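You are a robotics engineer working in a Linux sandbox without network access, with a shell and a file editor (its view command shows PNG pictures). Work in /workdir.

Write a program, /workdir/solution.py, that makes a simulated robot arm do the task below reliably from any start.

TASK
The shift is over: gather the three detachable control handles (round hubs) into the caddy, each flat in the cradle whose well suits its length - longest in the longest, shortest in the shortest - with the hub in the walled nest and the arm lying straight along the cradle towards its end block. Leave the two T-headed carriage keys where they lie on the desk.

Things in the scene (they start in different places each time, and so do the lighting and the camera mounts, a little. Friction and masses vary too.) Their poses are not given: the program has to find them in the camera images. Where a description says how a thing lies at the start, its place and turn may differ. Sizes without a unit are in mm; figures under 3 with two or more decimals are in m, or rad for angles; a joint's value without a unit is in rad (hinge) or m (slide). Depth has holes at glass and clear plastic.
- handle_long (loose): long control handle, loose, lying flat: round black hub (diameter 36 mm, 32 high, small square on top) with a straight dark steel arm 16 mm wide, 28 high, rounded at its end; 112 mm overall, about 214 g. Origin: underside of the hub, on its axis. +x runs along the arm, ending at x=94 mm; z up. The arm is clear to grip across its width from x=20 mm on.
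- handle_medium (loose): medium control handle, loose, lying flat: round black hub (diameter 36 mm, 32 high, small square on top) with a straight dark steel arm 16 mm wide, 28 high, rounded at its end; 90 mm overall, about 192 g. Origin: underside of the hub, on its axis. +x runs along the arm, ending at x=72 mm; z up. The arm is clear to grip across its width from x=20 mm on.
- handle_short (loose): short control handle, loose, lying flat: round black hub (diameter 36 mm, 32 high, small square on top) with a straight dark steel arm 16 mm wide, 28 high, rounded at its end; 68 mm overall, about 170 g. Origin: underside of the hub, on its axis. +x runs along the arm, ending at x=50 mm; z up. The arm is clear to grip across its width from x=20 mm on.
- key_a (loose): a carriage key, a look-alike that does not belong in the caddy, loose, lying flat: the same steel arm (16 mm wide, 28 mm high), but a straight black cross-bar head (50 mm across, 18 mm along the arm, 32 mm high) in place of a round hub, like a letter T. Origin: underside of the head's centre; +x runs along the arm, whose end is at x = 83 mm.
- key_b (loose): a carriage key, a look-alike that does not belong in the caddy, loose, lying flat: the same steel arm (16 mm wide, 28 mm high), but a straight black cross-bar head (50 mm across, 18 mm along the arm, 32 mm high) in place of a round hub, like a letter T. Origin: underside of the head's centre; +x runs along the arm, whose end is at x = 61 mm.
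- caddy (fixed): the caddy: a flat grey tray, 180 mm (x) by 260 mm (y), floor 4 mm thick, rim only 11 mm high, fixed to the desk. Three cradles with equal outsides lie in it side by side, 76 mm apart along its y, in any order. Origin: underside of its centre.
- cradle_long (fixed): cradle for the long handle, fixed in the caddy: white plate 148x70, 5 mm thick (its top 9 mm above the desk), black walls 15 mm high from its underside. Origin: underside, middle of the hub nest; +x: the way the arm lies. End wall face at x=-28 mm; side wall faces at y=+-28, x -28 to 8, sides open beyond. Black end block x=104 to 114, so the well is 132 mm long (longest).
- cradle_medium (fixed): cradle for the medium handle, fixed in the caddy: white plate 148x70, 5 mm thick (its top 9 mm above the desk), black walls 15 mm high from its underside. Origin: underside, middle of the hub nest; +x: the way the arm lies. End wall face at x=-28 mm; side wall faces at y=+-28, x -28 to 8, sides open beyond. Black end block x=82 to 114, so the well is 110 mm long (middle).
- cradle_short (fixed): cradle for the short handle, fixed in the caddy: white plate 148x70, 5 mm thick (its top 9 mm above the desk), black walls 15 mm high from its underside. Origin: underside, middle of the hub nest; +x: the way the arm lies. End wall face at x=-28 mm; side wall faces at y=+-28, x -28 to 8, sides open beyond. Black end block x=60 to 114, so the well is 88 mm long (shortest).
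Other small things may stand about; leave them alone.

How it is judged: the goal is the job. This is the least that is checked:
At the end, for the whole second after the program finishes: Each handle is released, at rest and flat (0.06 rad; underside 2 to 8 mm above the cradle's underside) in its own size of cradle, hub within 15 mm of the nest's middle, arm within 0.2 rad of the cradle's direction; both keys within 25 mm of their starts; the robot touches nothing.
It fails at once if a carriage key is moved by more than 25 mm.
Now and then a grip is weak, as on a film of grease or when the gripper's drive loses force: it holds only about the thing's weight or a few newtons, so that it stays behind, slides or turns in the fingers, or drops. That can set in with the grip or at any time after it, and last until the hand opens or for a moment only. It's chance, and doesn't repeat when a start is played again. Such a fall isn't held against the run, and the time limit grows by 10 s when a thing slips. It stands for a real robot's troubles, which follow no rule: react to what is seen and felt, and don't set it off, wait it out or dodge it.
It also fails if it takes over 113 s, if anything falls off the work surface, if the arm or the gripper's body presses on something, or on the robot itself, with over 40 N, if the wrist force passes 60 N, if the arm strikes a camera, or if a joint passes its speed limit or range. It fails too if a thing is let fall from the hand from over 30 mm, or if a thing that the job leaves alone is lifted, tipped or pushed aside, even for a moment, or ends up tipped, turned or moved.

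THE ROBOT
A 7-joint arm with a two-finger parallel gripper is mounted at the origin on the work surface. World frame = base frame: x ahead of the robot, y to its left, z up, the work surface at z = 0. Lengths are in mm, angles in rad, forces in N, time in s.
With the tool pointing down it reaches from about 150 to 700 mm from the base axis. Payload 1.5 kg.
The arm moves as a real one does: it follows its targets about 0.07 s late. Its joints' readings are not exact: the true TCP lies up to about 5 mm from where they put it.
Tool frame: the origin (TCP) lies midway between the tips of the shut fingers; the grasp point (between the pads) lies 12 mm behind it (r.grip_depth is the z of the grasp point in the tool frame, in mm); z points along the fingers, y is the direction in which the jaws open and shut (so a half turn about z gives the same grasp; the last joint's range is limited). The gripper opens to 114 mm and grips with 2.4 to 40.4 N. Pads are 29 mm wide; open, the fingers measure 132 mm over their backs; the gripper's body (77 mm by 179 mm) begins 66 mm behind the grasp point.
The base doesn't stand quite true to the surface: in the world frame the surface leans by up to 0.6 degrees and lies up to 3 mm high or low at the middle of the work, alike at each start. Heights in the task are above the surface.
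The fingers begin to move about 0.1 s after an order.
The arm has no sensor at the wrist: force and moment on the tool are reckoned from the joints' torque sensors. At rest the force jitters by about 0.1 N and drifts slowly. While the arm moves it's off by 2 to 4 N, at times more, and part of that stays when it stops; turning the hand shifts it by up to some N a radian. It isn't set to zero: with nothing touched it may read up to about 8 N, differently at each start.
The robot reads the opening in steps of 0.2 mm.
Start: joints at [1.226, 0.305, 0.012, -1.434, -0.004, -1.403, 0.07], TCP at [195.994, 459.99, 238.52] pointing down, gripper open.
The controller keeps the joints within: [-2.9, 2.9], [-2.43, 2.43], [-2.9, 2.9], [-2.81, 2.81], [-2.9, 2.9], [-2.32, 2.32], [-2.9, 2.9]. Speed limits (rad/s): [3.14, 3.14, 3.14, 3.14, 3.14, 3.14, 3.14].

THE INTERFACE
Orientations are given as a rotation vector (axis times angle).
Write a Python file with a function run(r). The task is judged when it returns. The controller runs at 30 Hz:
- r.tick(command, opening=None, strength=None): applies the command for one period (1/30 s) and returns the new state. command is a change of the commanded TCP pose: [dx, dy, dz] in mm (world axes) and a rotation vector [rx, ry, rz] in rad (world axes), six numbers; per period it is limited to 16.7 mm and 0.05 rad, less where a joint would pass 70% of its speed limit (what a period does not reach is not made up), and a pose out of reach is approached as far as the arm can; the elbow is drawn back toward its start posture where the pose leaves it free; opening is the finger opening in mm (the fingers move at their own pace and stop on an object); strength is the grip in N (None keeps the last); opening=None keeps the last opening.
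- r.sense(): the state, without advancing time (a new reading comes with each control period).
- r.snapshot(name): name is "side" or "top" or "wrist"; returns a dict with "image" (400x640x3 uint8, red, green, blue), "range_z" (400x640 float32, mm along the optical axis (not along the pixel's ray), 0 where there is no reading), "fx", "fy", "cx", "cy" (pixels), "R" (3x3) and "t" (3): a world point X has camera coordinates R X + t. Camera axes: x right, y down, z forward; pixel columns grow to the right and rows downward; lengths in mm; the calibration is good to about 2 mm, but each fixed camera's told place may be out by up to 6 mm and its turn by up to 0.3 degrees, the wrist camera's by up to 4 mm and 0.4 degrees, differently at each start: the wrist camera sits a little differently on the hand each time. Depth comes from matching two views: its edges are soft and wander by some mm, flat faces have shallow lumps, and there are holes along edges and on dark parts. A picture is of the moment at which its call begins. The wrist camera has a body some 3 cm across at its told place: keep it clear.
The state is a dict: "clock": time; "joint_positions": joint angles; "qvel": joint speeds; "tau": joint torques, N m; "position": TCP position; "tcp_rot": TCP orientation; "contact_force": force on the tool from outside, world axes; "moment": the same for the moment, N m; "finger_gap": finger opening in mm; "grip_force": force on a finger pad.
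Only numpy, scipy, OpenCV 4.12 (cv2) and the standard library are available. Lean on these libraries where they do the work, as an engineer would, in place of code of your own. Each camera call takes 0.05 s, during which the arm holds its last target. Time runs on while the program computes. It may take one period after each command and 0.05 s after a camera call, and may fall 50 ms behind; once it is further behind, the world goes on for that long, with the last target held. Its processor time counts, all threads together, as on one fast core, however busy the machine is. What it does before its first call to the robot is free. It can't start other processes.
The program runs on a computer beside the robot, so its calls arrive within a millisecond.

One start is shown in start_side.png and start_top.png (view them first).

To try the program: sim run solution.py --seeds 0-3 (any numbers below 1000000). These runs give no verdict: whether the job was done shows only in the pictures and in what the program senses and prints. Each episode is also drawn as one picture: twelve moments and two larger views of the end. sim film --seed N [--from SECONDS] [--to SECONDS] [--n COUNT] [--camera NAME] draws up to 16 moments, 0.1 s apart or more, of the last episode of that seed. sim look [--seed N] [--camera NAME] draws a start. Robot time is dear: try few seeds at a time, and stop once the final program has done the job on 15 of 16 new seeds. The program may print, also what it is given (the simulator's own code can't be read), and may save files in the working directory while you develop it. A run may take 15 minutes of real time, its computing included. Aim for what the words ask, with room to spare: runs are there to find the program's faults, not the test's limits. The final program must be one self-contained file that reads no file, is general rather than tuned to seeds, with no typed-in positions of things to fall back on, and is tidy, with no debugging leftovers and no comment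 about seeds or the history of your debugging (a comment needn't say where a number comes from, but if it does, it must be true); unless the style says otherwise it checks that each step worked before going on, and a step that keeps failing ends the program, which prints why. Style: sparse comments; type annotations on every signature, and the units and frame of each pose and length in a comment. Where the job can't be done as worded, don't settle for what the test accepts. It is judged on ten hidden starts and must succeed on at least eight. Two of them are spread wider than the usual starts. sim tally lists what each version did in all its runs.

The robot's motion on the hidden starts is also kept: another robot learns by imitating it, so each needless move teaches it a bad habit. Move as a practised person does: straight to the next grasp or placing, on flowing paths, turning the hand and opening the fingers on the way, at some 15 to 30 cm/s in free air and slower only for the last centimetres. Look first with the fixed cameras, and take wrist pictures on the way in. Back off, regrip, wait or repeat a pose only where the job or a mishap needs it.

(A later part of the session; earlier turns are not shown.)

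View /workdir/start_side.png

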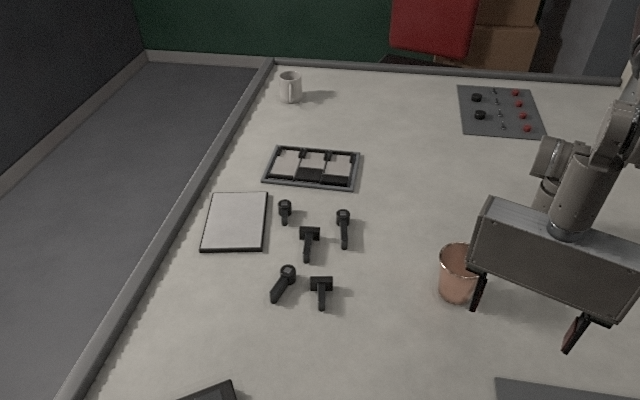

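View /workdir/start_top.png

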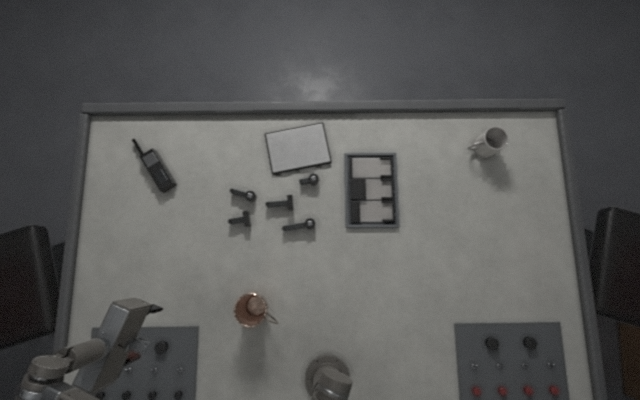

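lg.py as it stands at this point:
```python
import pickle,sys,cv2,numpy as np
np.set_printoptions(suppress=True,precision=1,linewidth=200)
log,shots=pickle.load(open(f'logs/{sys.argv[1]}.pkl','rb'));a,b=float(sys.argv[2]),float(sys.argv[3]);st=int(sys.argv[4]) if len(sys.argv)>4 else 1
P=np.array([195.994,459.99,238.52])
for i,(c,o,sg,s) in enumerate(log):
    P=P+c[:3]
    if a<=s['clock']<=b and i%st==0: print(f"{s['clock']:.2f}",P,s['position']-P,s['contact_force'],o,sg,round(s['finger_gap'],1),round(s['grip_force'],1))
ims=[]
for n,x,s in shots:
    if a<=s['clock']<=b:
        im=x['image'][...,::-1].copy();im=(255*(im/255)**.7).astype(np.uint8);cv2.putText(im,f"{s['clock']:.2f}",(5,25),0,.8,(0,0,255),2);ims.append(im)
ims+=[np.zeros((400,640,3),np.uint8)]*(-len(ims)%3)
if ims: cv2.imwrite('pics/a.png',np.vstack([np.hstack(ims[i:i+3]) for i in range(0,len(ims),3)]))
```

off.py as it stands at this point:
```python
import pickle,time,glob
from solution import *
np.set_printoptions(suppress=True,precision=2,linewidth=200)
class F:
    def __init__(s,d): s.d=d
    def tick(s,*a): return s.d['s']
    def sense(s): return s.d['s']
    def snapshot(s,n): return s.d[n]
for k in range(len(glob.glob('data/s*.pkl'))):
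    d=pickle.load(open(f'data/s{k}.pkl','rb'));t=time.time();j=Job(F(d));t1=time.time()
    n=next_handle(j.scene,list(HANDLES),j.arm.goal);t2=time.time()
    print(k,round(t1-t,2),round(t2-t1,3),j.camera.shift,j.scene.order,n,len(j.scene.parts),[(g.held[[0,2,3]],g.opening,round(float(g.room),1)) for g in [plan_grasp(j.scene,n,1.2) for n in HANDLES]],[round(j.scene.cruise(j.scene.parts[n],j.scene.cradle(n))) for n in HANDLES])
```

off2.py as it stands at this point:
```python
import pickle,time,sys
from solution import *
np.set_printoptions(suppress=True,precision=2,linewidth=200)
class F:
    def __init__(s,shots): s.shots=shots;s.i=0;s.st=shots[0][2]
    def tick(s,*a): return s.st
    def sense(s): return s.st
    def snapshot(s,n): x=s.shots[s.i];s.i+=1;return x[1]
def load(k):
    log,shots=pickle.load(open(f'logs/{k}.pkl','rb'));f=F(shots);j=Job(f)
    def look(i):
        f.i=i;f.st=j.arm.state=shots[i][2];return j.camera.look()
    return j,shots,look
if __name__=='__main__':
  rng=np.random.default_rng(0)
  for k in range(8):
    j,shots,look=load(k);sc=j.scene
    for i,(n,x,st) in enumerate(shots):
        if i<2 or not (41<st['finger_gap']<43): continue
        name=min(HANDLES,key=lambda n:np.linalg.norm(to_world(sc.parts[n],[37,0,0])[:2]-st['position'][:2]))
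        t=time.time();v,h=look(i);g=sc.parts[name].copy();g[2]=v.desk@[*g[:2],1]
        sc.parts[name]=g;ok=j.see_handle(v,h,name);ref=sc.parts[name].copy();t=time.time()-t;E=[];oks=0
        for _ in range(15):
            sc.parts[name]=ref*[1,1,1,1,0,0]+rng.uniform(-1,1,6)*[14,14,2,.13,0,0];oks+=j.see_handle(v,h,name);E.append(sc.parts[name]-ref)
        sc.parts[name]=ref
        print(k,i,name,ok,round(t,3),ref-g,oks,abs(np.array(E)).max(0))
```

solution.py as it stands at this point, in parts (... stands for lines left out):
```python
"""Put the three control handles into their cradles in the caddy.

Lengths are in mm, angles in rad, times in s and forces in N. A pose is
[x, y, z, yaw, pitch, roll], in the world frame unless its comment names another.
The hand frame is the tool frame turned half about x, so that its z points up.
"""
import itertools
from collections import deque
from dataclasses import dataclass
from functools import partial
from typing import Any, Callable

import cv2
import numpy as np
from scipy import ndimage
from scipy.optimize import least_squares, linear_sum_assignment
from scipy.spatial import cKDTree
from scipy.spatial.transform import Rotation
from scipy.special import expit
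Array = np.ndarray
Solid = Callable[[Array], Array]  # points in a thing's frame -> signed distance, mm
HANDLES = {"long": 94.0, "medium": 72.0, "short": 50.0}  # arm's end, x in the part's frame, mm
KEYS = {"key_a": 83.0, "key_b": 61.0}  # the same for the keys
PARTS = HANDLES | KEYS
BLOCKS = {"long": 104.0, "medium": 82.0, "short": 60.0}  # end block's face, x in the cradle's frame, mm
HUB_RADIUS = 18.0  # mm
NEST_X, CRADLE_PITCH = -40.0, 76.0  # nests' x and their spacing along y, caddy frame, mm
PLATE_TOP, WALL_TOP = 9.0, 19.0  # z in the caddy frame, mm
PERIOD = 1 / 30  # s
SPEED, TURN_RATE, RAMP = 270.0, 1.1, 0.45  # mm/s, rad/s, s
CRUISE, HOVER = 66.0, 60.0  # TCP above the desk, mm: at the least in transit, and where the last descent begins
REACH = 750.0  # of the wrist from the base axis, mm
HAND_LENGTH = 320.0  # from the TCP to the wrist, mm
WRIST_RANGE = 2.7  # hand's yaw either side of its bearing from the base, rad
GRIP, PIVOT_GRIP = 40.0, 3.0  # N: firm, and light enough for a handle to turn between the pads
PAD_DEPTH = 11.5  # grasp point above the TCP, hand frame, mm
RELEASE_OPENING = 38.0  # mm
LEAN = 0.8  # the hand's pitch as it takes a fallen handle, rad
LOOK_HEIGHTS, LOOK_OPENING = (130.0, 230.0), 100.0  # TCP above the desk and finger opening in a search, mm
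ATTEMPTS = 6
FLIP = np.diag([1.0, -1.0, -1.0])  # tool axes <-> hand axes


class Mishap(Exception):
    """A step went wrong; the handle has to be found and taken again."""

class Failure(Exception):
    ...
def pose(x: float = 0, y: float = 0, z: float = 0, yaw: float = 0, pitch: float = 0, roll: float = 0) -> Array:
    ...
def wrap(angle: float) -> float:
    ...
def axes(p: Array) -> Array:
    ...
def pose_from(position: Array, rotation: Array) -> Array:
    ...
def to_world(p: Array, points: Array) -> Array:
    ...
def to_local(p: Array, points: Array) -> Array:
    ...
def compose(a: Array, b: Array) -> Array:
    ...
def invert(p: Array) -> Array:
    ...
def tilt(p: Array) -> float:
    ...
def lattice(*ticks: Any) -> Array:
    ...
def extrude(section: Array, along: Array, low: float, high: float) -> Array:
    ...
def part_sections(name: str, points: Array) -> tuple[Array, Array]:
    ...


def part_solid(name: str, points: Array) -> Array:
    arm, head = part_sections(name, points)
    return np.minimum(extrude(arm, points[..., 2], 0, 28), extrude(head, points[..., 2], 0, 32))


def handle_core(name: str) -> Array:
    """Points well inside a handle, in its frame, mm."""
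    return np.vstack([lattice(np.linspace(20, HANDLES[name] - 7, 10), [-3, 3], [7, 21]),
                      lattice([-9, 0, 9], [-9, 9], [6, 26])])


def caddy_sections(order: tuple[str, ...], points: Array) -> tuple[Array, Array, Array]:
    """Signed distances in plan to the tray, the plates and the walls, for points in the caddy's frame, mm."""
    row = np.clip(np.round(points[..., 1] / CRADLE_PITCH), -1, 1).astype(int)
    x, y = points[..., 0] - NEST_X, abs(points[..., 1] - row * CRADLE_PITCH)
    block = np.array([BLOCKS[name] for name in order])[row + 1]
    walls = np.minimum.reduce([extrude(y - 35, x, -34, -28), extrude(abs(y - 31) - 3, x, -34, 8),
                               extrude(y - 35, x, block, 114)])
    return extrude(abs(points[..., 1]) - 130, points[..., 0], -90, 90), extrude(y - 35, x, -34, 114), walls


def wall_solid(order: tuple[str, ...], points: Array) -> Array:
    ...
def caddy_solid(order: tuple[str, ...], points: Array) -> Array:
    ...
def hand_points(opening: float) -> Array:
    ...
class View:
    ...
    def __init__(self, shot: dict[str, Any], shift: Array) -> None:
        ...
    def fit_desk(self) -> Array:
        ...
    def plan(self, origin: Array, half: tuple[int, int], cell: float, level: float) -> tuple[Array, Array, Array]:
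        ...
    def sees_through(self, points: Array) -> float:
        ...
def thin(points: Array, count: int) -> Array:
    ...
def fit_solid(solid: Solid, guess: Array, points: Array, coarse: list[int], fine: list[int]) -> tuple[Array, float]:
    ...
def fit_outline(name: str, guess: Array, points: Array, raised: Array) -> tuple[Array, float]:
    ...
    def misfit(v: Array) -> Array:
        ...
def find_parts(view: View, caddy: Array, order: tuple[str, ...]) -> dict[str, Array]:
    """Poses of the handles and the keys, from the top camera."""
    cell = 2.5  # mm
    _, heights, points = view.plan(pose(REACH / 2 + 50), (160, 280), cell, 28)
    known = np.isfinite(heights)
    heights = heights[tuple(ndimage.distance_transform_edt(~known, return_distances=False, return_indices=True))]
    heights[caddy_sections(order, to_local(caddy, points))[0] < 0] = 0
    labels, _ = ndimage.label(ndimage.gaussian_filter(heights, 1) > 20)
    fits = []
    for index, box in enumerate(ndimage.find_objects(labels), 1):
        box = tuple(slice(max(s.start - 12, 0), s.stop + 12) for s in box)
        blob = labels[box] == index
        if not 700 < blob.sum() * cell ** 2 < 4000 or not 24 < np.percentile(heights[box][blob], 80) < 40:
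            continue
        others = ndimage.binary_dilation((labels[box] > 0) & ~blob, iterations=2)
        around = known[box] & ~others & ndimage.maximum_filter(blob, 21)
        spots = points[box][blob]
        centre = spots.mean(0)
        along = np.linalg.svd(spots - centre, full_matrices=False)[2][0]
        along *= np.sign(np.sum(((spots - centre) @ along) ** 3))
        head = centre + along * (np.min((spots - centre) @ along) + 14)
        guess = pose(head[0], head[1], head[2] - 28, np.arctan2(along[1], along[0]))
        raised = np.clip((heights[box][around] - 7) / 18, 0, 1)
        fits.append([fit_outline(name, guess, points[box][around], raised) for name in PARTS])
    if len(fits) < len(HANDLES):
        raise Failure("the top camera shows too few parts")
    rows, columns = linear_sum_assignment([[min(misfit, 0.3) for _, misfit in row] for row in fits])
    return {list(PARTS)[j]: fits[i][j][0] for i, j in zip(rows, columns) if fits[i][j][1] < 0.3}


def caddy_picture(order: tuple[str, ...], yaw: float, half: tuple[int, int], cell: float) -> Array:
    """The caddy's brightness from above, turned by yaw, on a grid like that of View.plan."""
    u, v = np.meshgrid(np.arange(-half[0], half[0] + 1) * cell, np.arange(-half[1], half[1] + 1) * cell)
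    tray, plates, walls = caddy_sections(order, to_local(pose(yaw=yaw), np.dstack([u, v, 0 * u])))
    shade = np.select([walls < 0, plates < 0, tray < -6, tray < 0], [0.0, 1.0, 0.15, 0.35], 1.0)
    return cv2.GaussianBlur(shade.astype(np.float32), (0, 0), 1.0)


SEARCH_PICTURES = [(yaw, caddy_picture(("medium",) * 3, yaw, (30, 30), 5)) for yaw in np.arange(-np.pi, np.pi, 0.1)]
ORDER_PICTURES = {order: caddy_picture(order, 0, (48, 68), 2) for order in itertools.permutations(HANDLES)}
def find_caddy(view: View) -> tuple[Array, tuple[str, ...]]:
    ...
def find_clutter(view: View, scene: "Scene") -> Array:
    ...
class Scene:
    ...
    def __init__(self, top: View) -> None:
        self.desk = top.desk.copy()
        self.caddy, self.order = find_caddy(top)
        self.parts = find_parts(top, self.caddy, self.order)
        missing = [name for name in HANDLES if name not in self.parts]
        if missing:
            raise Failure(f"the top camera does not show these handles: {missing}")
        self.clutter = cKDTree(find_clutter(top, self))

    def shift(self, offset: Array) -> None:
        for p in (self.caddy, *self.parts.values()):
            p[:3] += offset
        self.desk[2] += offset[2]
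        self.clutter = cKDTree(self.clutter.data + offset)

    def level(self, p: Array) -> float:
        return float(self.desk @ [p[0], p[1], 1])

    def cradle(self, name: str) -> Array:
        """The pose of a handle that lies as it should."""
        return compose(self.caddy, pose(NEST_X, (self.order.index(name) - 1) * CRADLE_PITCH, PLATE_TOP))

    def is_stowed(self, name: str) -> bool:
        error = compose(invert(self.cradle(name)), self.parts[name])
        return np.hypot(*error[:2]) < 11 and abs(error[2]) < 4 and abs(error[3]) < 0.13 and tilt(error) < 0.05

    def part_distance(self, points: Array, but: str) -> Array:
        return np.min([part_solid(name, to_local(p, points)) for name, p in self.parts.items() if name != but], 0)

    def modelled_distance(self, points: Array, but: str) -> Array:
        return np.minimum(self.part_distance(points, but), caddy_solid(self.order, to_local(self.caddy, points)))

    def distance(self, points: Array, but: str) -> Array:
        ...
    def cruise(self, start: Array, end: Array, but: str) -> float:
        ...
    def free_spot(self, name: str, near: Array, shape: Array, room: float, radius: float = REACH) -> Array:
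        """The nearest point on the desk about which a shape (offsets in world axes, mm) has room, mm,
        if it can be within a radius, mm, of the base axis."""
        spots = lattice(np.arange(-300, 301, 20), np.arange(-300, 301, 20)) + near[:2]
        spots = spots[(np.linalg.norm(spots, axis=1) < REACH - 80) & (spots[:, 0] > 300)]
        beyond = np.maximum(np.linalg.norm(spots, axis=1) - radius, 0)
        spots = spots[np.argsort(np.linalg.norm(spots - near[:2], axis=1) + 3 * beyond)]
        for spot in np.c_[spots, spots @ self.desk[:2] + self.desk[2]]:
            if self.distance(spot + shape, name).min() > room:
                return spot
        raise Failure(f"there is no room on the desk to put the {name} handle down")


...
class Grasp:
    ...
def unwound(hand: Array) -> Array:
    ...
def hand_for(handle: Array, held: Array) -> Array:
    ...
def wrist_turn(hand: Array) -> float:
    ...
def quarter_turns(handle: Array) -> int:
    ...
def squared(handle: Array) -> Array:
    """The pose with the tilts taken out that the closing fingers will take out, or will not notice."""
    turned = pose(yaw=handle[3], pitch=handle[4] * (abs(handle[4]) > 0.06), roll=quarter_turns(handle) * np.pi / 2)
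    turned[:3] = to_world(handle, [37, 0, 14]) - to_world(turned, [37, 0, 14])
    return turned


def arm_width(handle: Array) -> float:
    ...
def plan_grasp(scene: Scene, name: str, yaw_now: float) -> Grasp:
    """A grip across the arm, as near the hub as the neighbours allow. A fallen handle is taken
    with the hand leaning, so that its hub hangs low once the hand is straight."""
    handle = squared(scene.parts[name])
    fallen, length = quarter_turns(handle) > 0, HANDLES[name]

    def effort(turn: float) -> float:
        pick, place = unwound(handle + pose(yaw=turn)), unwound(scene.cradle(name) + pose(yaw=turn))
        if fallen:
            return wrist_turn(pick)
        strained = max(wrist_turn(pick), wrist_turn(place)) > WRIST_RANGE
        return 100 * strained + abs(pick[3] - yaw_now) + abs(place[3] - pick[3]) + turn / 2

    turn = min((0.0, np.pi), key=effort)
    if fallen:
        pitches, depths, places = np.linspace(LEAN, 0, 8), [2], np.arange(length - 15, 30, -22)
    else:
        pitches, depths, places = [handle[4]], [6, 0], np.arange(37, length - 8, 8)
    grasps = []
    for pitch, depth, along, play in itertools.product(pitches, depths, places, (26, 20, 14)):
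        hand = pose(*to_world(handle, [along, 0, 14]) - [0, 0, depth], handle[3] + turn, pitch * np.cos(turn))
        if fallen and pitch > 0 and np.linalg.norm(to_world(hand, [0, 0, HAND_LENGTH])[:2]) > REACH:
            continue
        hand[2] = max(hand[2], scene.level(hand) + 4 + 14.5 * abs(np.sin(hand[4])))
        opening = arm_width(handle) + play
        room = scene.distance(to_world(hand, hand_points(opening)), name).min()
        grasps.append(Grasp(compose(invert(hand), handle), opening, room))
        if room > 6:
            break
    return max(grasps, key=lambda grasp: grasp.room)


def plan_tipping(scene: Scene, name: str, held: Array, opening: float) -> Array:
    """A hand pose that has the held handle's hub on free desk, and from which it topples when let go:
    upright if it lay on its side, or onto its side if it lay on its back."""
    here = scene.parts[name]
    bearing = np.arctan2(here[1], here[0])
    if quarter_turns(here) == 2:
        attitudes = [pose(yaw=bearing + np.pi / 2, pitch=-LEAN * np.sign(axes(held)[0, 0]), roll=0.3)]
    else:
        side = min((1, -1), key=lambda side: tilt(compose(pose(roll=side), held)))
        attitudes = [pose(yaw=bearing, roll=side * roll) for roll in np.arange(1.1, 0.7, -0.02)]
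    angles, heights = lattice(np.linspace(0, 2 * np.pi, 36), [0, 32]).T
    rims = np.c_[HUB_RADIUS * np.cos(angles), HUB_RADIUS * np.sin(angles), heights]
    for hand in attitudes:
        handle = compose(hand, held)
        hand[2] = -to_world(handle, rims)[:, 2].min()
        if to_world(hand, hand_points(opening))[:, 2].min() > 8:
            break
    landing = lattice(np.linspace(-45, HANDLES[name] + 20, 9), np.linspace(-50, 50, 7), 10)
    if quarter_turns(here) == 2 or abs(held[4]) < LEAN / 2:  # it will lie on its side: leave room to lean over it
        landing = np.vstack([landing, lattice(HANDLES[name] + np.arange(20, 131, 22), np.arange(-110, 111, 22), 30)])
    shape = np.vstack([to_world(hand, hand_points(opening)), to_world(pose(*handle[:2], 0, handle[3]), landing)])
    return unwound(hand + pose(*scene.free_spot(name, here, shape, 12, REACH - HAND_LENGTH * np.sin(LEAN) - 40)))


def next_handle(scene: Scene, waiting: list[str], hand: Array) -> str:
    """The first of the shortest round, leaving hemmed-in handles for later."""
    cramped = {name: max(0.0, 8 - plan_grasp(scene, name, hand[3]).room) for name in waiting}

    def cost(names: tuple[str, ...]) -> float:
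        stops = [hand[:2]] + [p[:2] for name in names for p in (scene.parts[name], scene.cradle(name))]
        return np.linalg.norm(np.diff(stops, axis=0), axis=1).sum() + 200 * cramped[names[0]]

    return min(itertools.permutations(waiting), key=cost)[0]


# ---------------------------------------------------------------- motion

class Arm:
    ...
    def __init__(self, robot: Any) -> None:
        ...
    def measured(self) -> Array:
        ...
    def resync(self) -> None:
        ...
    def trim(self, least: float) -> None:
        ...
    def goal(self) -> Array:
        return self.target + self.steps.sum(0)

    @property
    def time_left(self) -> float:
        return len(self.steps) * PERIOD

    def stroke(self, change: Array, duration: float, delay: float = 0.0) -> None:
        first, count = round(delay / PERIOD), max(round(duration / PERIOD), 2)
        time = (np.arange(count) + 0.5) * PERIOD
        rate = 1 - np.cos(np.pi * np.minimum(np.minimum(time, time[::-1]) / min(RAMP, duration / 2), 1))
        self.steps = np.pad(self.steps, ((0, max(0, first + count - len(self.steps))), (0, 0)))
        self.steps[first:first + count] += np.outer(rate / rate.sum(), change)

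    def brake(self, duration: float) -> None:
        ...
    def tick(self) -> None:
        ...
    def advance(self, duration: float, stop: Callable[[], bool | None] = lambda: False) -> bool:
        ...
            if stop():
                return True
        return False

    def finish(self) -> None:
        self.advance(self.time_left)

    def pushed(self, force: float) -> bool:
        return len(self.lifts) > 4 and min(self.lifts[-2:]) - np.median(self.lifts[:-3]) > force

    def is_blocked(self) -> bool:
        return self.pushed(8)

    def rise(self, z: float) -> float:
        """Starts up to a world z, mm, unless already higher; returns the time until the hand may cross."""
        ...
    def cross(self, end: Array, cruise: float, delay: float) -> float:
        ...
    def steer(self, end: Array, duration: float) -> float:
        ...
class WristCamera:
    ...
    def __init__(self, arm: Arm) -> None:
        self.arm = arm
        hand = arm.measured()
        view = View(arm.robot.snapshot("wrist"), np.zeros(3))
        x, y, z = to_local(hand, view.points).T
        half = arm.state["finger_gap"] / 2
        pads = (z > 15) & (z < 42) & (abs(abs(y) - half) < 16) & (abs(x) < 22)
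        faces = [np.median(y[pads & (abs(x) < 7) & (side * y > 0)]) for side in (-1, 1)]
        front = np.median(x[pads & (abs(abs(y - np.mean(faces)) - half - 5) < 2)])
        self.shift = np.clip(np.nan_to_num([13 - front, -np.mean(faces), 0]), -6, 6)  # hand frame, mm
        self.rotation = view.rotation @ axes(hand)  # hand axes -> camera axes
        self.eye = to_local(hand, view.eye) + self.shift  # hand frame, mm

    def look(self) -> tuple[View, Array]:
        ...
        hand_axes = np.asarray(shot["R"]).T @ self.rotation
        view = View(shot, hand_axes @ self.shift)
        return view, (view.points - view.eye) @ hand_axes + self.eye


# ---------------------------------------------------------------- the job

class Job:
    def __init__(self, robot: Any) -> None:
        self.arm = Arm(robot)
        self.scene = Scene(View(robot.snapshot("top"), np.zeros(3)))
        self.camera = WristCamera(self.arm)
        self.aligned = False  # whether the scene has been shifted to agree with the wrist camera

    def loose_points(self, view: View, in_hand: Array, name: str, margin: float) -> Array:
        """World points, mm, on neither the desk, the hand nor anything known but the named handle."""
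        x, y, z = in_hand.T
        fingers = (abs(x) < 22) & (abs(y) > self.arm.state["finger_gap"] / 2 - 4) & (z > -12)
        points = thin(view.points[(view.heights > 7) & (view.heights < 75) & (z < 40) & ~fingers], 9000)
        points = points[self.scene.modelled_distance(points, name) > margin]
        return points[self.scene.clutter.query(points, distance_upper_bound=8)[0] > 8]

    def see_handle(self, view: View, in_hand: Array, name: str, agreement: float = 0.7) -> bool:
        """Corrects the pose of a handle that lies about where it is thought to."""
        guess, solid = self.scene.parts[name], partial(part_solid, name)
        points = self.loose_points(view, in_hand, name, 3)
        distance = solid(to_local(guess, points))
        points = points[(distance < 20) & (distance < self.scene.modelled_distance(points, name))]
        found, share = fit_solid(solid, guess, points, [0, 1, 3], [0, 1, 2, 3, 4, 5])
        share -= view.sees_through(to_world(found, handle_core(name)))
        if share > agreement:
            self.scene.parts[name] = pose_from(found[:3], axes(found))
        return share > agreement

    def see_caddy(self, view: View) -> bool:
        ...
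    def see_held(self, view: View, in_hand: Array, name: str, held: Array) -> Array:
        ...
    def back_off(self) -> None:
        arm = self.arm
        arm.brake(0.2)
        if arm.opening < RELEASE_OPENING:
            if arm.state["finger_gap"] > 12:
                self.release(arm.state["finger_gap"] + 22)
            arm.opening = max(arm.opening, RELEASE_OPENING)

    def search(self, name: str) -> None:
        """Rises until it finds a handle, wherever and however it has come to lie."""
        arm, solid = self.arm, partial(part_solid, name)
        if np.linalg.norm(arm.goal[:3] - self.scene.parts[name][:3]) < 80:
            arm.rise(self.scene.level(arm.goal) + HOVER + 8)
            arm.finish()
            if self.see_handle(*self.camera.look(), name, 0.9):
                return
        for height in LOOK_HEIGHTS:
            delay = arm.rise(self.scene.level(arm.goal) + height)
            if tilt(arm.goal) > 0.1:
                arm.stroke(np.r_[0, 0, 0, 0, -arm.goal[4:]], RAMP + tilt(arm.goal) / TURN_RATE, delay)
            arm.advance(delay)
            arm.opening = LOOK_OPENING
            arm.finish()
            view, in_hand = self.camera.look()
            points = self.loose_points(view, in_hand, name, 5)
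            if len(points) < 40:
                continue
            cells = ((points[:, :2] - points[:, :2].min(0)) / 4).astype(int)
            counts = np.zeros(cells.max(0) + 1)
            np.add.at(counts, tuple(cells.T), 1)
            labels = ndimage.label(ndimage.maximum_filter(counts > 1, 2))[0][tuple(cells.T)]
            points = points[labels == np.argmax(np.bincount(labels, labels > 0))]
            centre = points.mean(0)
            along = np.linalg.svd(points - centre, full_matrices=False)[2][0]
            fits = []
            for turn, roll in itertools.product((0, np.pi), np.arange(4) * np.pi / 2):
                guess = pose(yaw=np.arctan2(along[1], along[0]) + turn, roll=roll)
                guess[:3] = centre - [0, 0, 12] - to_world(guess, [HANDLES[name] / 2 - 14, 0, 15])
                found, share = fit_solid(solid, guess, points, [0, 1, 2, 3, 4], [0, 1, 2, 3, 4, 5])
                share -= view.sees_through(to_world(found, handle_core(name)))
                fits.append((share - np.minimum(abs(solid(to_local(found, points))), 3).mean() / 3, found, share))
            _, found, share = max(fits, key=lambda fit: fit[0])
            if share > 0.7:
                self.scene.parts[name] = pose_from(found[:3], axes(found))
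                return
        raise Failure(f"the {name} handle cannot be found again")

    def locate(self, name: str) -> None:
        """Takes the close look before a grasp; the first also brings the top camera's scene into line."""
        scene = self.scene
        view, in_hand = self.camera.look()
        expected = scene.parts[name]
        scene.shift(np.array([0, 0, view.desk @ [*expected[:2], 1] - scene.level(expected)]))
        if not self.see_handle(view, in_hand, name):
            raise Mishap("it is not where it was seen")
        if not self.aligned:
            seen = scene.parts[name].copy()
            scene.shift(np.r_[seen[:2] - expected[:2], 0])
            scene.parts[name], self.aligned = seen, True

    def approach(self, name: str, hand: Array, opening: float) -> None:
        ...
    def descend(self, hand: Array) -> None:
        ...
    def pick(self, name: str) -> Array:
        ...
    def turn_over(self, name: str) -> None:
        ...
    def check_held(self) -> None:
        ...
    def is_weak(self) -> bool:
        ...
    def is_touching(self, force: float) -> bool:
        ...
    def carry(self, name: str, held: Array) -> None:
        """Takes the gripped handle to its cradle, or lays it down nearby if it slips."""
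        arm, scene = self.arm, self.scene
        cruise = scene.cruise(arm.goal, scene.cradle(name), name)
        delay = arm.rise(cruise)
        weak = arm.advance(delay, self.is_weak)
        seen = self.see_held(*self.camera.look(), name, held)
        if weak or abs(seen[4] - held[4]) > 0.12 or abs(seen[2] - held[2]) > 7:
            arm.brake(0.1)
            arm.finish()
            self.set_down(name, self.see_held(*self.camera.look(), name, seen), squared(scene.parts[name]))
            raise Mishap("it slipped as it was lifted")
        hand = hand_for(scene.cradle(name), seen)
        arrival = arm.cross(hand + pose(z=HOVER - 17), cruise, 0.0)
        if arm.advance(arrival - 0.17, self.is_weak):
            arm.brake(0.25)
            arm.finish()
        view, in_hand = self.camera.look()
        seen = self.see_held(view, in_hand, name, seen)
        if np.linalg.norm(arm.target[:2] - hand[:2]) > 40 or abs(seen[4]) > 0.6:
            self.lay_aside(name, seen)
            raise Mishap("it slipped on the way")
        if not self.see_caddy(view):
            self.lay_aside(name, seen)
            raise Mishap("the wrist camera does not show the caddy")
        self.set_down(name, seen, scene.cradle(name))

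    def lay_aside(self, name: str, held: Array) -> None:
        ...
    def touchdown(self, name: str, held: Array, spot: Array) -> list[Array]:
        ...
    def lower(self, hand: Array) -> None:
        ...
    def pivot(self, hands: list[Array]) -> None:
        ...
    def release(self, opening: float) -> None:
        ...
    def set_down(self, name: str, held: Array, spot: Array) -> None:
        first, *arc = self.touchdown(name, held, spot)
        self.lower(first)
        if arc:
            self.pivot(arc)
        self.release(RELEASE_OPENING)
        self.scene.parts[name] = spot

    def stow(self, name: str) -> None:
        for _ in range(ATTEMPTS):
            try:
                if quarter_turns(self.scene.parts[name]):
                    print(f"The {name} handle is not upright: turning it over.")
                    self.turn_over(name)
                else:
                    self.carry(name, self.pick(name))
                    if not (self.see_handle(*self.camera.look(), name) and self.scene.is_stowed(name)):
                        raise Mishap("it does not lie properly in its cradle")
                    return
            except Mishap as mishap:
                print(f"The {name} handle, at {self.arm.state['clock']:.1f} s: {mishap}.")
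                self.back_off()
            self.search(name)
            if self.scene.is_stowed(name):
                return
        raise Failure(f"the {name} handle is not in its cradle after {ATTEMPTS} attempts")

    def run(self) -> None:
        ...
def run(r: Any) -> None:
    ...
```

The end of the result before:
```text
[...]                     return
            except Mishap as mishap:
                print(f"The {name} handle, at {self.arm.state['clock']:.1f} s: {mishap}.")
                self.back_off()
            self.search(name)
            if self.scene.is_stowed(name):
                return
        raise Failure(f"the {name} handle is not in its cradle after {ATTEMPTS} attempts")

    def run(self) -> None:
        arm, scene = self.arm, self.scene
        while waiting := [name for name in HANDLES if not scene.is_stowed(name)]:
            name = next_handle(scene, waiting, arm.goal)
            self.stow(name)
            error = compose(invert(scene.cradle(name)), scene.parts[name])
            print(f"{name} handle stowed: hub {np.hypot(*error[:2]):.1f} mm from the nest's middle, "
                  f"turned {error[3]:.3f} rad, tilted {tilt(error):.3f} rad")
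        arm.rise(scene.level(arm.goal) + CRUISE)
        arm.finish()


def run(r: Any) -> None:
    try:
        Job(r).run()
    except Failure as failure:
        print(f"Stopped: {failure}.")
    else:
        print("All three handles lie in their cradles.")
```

```bash
cd /workdir; python3 lg.py 46 9 10 9 >/dev/null
```

View /workdir/pics/film_60_7.png

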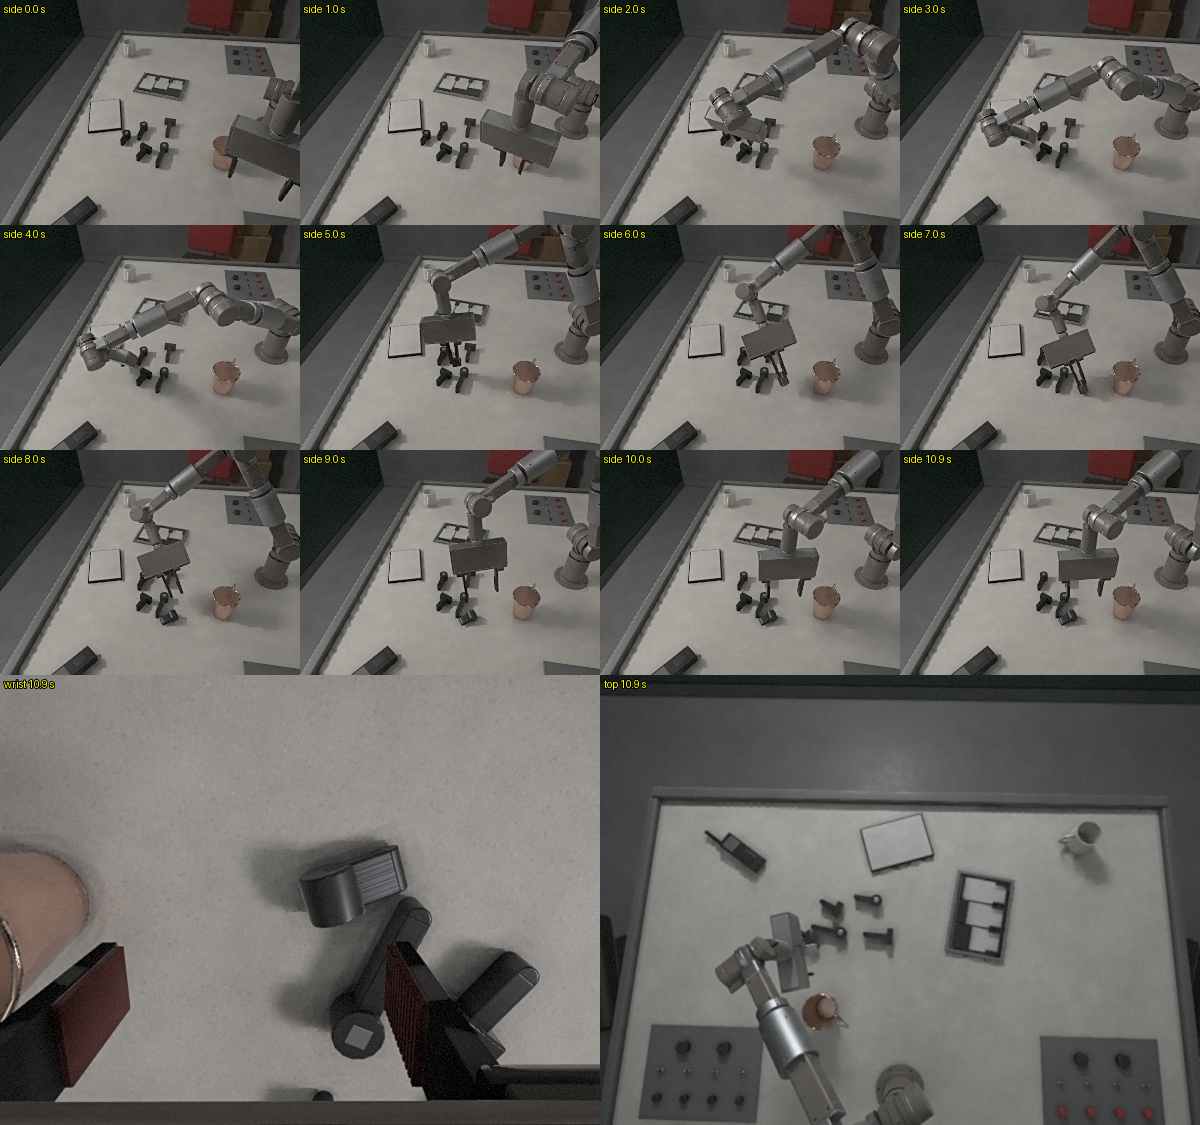

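```bash
cd /workdir; python3 - <<'E'
s=open('solution.py').read()
def rep(a,b):
    global s
    assert s.count(a)==1,(a,s.count(a));s=s.replace(a,b)
def sect(a,b,new):
    global s
    i=s.index(a);j=s.index(b,i);s=s[:i]+new+s[j:]
rep('''The hand frame is the tool frame turned half about x, so that its z points up.
''','''The hand frame is the tool frame turned half about x, so that its z points up;
"held" is always a handle's pose in the hand frame, "opening" the fingers' gap in mm.
''')
sect("def handle_core","def caddy_sections",'''def part_core(name: str) -> Array:
    """Points well inside a part, in its frame, mm."""
    return np.vstack([lattice(np.linspace(20, PARTS[name] - 7, 10), [-3, 3], [7, 21]),
                      lattice([-4, 0, 4], [-11, 11], [6, 26])])


''')
s=s.replace("handle_core","part_core")
rep('''    heights[caddy_sections(order, to_local(caddy, points))[0] < 0] = 0
''','''    broad = ndimage.grey_opening(ndimage.gaussian_filter(heights, 1), 21) > 10
    foreign = ndimage.maximum_filter(broad, 5) | (caddy_sections(order, to_local(caddy, points))[0] < 2)
    heights[foreign], known[foreign] = 0, False
''')
rep('''def caddy_picture''','''def find_fallen(view: View, name: str, points: Array) -> Array | None:
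    """The pose of a handle, however it lies, from the largest cluster among some world points, mm."""
    if len(points) < 40:
        return None
    cells = ((points[:, :2] - points[:, :2].min(0)) / 4).astype(int)
    counts = np.zeros(cells.max(0) + 1)
    np.add.at(counts, tuple(cells.T), 1)
    labels = ndimage.label(ndimage.maximum_filter(counts > 1, 2))[0][tuple(cells.T)]
    points = points[labels == np.argmax(np.bincount(labels, labels > 0))]
    centre, solid = points.mean(0), partial(part_solid, name)
    along = np.linalg.svd(points - centre, full_matrices=False)[2][0]
    fits = []
    for turn, roll in itertools.product((0, np.pi), np.arange(4) * np.pi / 2):
        guess = pose(yaw=np.arctan2(along[1], along[0]) + turn, roll=roll)
        guess[:3] = centre - [0, 0, 12] - to_world(guess, [HANDLES[name] / 2 - 14, 0, 15])
        found, share = fit_solid(solid, guess, points, [0, 1, 2, 3, 4], [0, 1, 2, 3, 4, 5])
        share -= view.sees_through(to_world(found, part_core(name)))
        closeness = -np.minimum(abs(solid(to_local(found, points))), 3).mean() / 3
        fits.append((share + closeness, share, found))
    _, share, found = max(fits, key=lambda fit: fit[0])
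    return found if share > 0.7 else None


def caddy_picture''')
rep('''        self.clutter = cKDTree(find_clutter(top, self))
''','''        self.clutter = cKDTree(find_clutter(top, self))
        self.stowed: set[str] = set()
''')
sect("    def is_stowed","    def part_distance",'''    def cradle_error(self, name: str) -> Array:
        """A handle's pose in the frame of the pose it should have."""
        return compose(invert(self.cradle(name)), self.parts[name])

    def record(self, name: str, seen: Array) -> None:
        self.parts[name] = pose_from(seen[:3], axes(seen))
        self.stowed.discard(name)
        if name in HANDLES:
            error = self.cradle_error(name)
            if np.hypot(*error[:2]) < 11 and abs(error[2]) < 4 and abs(error[3]) < 0.13 and tilt(error) < 0.05:
                self.stowed.add(name)

''')
rep("    def level(self, p: Array) -> float:\n",'    def level(self, p: Array) -> float:\n        """The desk\'s world z under a pose, mm."""\n')
rep('''        """The nearest point on the desk about which a shape (offsets in world axes, mm) has room, mm,
        if it can be within a radius, mm, of the base axis."""''','''        """The nearest point on the desk about which a shape (offsets in world axes, mm) has room, mm;
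        points within a radius, mm, of the base axis are preferred."""''')
rep("places, (26, 20, 14))","places, (26, 20, 14, 9))")
rep("np.arange(37, length - 8, 8)","np.arange(GRIP_X, length - 4, 8)")
rep("to_world(handle, [37, 0, 14]) - to_world(turned, [37, 0, 14])","to_world(handle, [GRIP_X, 0, 14]) - to_world(turned, [GRIP_X, 0, 14])")
rep("PAD_DEPTH = 11.5","GRIP_X = 37.0  # the grip nearest the hub that keeps the pads clear of it, x in the handle's frame, mm\nPAD_DEPTH = 11.5")
sect("    landing = lattice(np.linspace(-45","    return unwound(hand + pose(*scene.free",'''    length = HANDLES[name]
    landing = lattice(np.arange(-45, length + 35, 15), np.linspace(-60, 60, 9), 10)  # about the hub, mm
    if on_back or abs(held[4]) < LEAN / 2:  # it will lie on its side: leave room to lean over it
        landing = np.vstack([landing, lattice(length + np.arange(20, 131, 22), np.arange(-110, 111, 22), 30)])
    lying = pose(*handle[:2], 0, hand[3] - np.pi / 2 if on_back else handle[3])
    shape = np.vstack([to_world(hand, hand_points(opening)), to_world(lying, landing)])
''')
rep('''    bearing = np.arctan2(here[1], here[0])
    if quarter_turns(here) == 2:''','''    bearing, on_back = np.arctan2(here[1], here[0]), quarter_turns(here) == 2
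    if on_back:''')
rep("    return min(itertools.permutations(waiting)","    return min(itertools.permutations(waiting)")
rep("+ 200 * cramped","+ 200 * cramped")
rep('''    def stroke(self, change: Array, duration: float, delay: float = 0.0) -> None:
''','''    def stroke(self, change: Array, duration: float, delay: float = 0.0) -> None:
        """Adds a change of the hand's world pose, eased in and out."""
''')
rep('''    def pushed(self, force: float) -> bool:
''','''    def pushed(self, force: float) -> bool:
        """Whether the upward force on the hand has just risen by more than force, N."""
''')
rep("        self.shift = np.clip(np.nan_to_num([13 - front,","        self.shift = np.clip(np.nan_to_num([FINGER_FRONT - front,")
rep("PAD_DEPTH = 11.5","FINGER_FRONT = 13.0  # the fingers' face towards the camera, x in the hand frame, mm\nPAD_DEPTH = 11.5")
rep('''        self.scene = Scene(View(robot.snapshot("top"), np.zeros(3)))
''','''        self.scene = survey(robot)
''')
rep('''class Job:
''','''def survey(robot: Any) -> Scene:
    for _ in range(2):
        with suppress(Failure):
            return Scene(View(robot.snapshot("top"), np.zeros(3)))
    return Scene(View(robot.snapshot("top"), np.zeros(3)))


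class Job:
''')
rep("from dataclasses","from contextlib import suppress\nfrom dataclasses")
rep("from collections import deque","from collections import Counter, deque")
s=s.replace("see_handle","see_part")
rep("Corrects the pose of a handle that lies","Corrects the pose of a part that lies")
rep("            self.scene.parts[name] = pose_from(found[:3], axes(found))\n        return share > agreement","            self.scene.record(name, found)\n        return share > agreement")
rep("but the named handle.","but the named part.")
sect("    def search(self","    def locate",'''    def search(self, name: str) -> None:
        """Rises until it finds a handle, wherever and however it has come to lie."""
        arm, scene = self.arm, self.scene
        if np.linalg.norm(arm.goal[:3] - scene.parts[name][:3]) < 80:
            arm.rise(scene.level(arm.goal) + HOVER + 8)
            arm.finish()
            if self.see_part(*self.camera.look(), name, 0.9):
                return
        for height in LOOK_HEIGHTS:
            delay = arm.rise(scene.level(arm.goal) + height)
            if tilt(arm.goal) > 0.1:
                arm.stroke(np.r_[0, 0, 0, 0, -arm.goal[4:]], RAMP + tilt(arm.goal) / TURN_RATE, delay)
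            arm.advance(delay)
            arm.opening = LOOK_OPENING
            arm.finish()
            view, in_hand = self.camera.look()
            for other in [other for other in scene.parts if other != name and other not in scene.stowed]:
                self.see_part(view, in_hand, other, 0.85)
            found = find_fallen(view, name, self.loose_points(view, in_hand, name, 5))
            if found is not None:
                scene.record(name, found)
                return
        raise Failure(f"the {name} handle cannot be found again")

''')
sect("        weak = arm.advance(delay, self.is_weak)","            arm.brake(0.1)",'''        weak = arm.advance(delay, self.is_weak)
        seen = held if weak else self.see_held(*self.camera.look(), name, held)
        if weak or abs(seen[4] - held[4]) > 0.12 or abs(seen[2] - held[2]) > 7:
''')
sect("    def stow(self","def run(r",'''    def attempt(self, name: str) -> None:
        """One try at stowing a handle, or at righting it; afterwards it is known how the handle lies."""
        try:
            if not quarter_turns(self.scene.parts[name]):
                self.carry(name, self.pick(name))
                if self.see_part(*self.camera.look(), name) and name in self.scene.stowed:
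                    return
                raise Mishap("it does not lie properly in its cradle")
            print(f"The {name} handle is not upright: turning it over.")
            self.turn_over(name)
        except Mishap as mishap:
            print(f"The {name} handle, at {self.arm.state['clock']:.1f} s: {mishap}.")
            self.back_off()
        self.search(name)

    def withdraw(self) -> None:
        """Rises clear of the caddy and looks whether every handle still lies where it was put."""
        arm, scene = self.arm, self.scene
        arm.rise(scene.level(arm.goal) + LOOK_HEIGHTS[0])
        arm.finish()
        view = self.camera.look()[0]
        for name in HANDLES:
            if view.sees_through(to_world(scene.parts[name], part_core(name))) > 0.35:
                print(f"The {name} handle has moved since it was put down.")
                self.search(name)

    def run(self) -> None:
        arm, scene = self.arm, self.scene
        tries: Counter[str] = Counter()
        name = ""
        while waiting := [other for other in HANDLES if other not in scene.stowed]:
            if name not in waiting or plan_grasp(scene, name, arm.goal[3]).room < 2:
                name = next_handle(scene, waiting, arm.goal)
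            if tries[name] == ATTEMPTS:
                raise Failure(f"the {name} handle is not in its cradle after {ATTEMPTS} attempts")
            tries[name] += 1
            self.attempt(name)
            if len(scene.stowed) == len(HANDLES):
                self.withdraw()
        for name in HANDLES:
            error = scene.cradle_error(name)
            print(f"The {name} handle lies {np.hypot(*error[:2]):.1f} mm from its nest's middle, "
                  f"turned {error[3]:.3f} rad and tilted {tilt(error):.3f} rad.")


''')
rep("ATTEMPTS = 6","ATTEMPTS = 7  # for each handle")
open('solution.py','w').write(s)
E
python3 off.py | cut -c1-90; sed -i 's/see_handle/see_part/g' off2.py; sed -i 's/\[14,14,2,.13/[20,20,2,.15/' off2.py; python3 off2.py | awk '{print}' | cut -c1-140; awk 'length>120' solution.py
```

```text
0 2 medium True 0.018 [  5.83 -10.89   0.05  -0.02   0.    -0.01] 15 [0.32 0.52 0.13 0.01 0.   0.01]
0 6 long True 0.02 [  4.96 -12.45   0.2   -0.01   0.    -0.01] 15 [0.57 0.63 0.09 0.01 0.   0.02]
0 10 short True 0.017 [  5.   -11.32   0.29   0.02   0.01   0.01] 15 [0.84 1.1  0.1  0.02 0.   0.01]
1 2 long True 0.016 [ 0.96 -5.24  0.    0.02  0.   -0.01] 14 [17.75 12.03  0.05  0.14  0.    0.01]
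1 10 medium True 0.019 [-1.86 -4.43  0.15 -0.07  0.01 -0.01] 15 [0.46 0.3  0.09 0.01 0.   0.02]
1 14 short True 0.014 [-0.63 -4.75  0.19 -0.08  0.01  0.  ] 15 [0.56 0.8  0.09 0.02 0.   0.01]
2 2 long True 0.017 [ 5.99 -4.9   0.13  0.01  0.    0.  ] 15 [0.29 0.38 0.12 0.   0.   0.01]
2 6 short True 0.019 [ 6.35 -7.51  0.19 -0.03  0.    0.01] 15 [0.92 1.35 0.04 0.02 0.   0.01]
2 10 medium True 0.019 [ 5.   -8.65  0.16 -0.    0.01  0.  ] 15 [0.48 0.38 0.06 0.01 0.   0.01]
3 2 long True 0.018 [ 4.07 -2.12  0.19  0.02  0.   -0.01] 15 [0.45 0.39 0.09 0.01 0.   0.01]
3 6 medium True 0.016 [ 1.1  -4.82 -0.06  0.03  0.   -0.  ] 15 [0.27 0.17 0.05 0.02 0.   0.02]
3 10 short True 0.015 [ 3.66 -4.4   0.13  0.05  0.   -0.  ] 15 [0.21 0.2  0.1  0.01 0.   0.01]
4 2 long True 0.016 [ 4.17 -2.88  0.03  0.04  0.    0.  ] 15 [0.47 0.72 0.13 0.01 0.   0.03]
4 6 short True 0.015 [ 2.22 -3.35  0.13  0.06  0.01 -0.01] 15 [0.27 0.47 0.09 0.01 0.   0.01]
4 10 medium True 0.014 [ 1.44 -1.99 -0.01 -0.04  0.    0.  ] 15 [0.26 0.83 0.04 0.01 0.01 0.01]
5 2 long True 0.014 [ 1.29 -4.24  0.05  0.03  0.    0.  ] 15 [0.32 0.29 0.09 0.01 0.   0.02]
5 6 short True 0.021 [-1.27 -6.17  0.06 -0.01 -0.   -0.01] 15 [0.3  0.22 0.05 0.01 0.   0.01]
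5 10 medium True 0.017 [ 0.44 -4.6  -0.05  0.02  0.   -0.02] 15 [0.3  0.22 0.06 0.01 0.   0.02]
6 2 long True 0.018 [ 0.21 -4.65 -0.06 -0.01  0.01 -0.  ] 15 [0.65 0.3  0.08 0.01 0.   0.01]
7 2 short True 0.015 [ 5.63 -2.68  0.03  0.06  0.    0.  ] 15 [0.29 0.15 0.06 0.   0.   0.01]
7 5 short True 0.012 [-0.1  -0.33 -0.03  0.01 -0.    0.01] 15 [0.18 1.14 0.11 0.02 0.01 0.01]
7 9 medium True 0.013 [ 5.3  -6.81 -0.09  0.01  0.   -0.01] 15 [0.54 0.68 0.06 0.02 0.   0.01]
Traceback (most recent call last):
  File "/workdir/off.py", line 12, in <module>
    print(k,round(t1-t,2),round(t2-t1,3),j.camera.shift,j.scene.order,n,len(j.scene.parts),[(g.held[[0,2,3]],g.opening,round(float(g.room),1)) for g in [plan_grasp(j.scene,n,1.2) for n in HANDLES]],[round(j.scene.cruise(j.scene.parts[n],j.scene.cradle(n))) for n in HANDLES])
                                                                                                                                                                                                             ~~~~~~~~~~~~~~^^^^^^^^^^^^^^^^^^^^^^^^^^^^^^^^^^^^
TypeError: Scene.cruise() missing 1 required positional argument: 'but'
```

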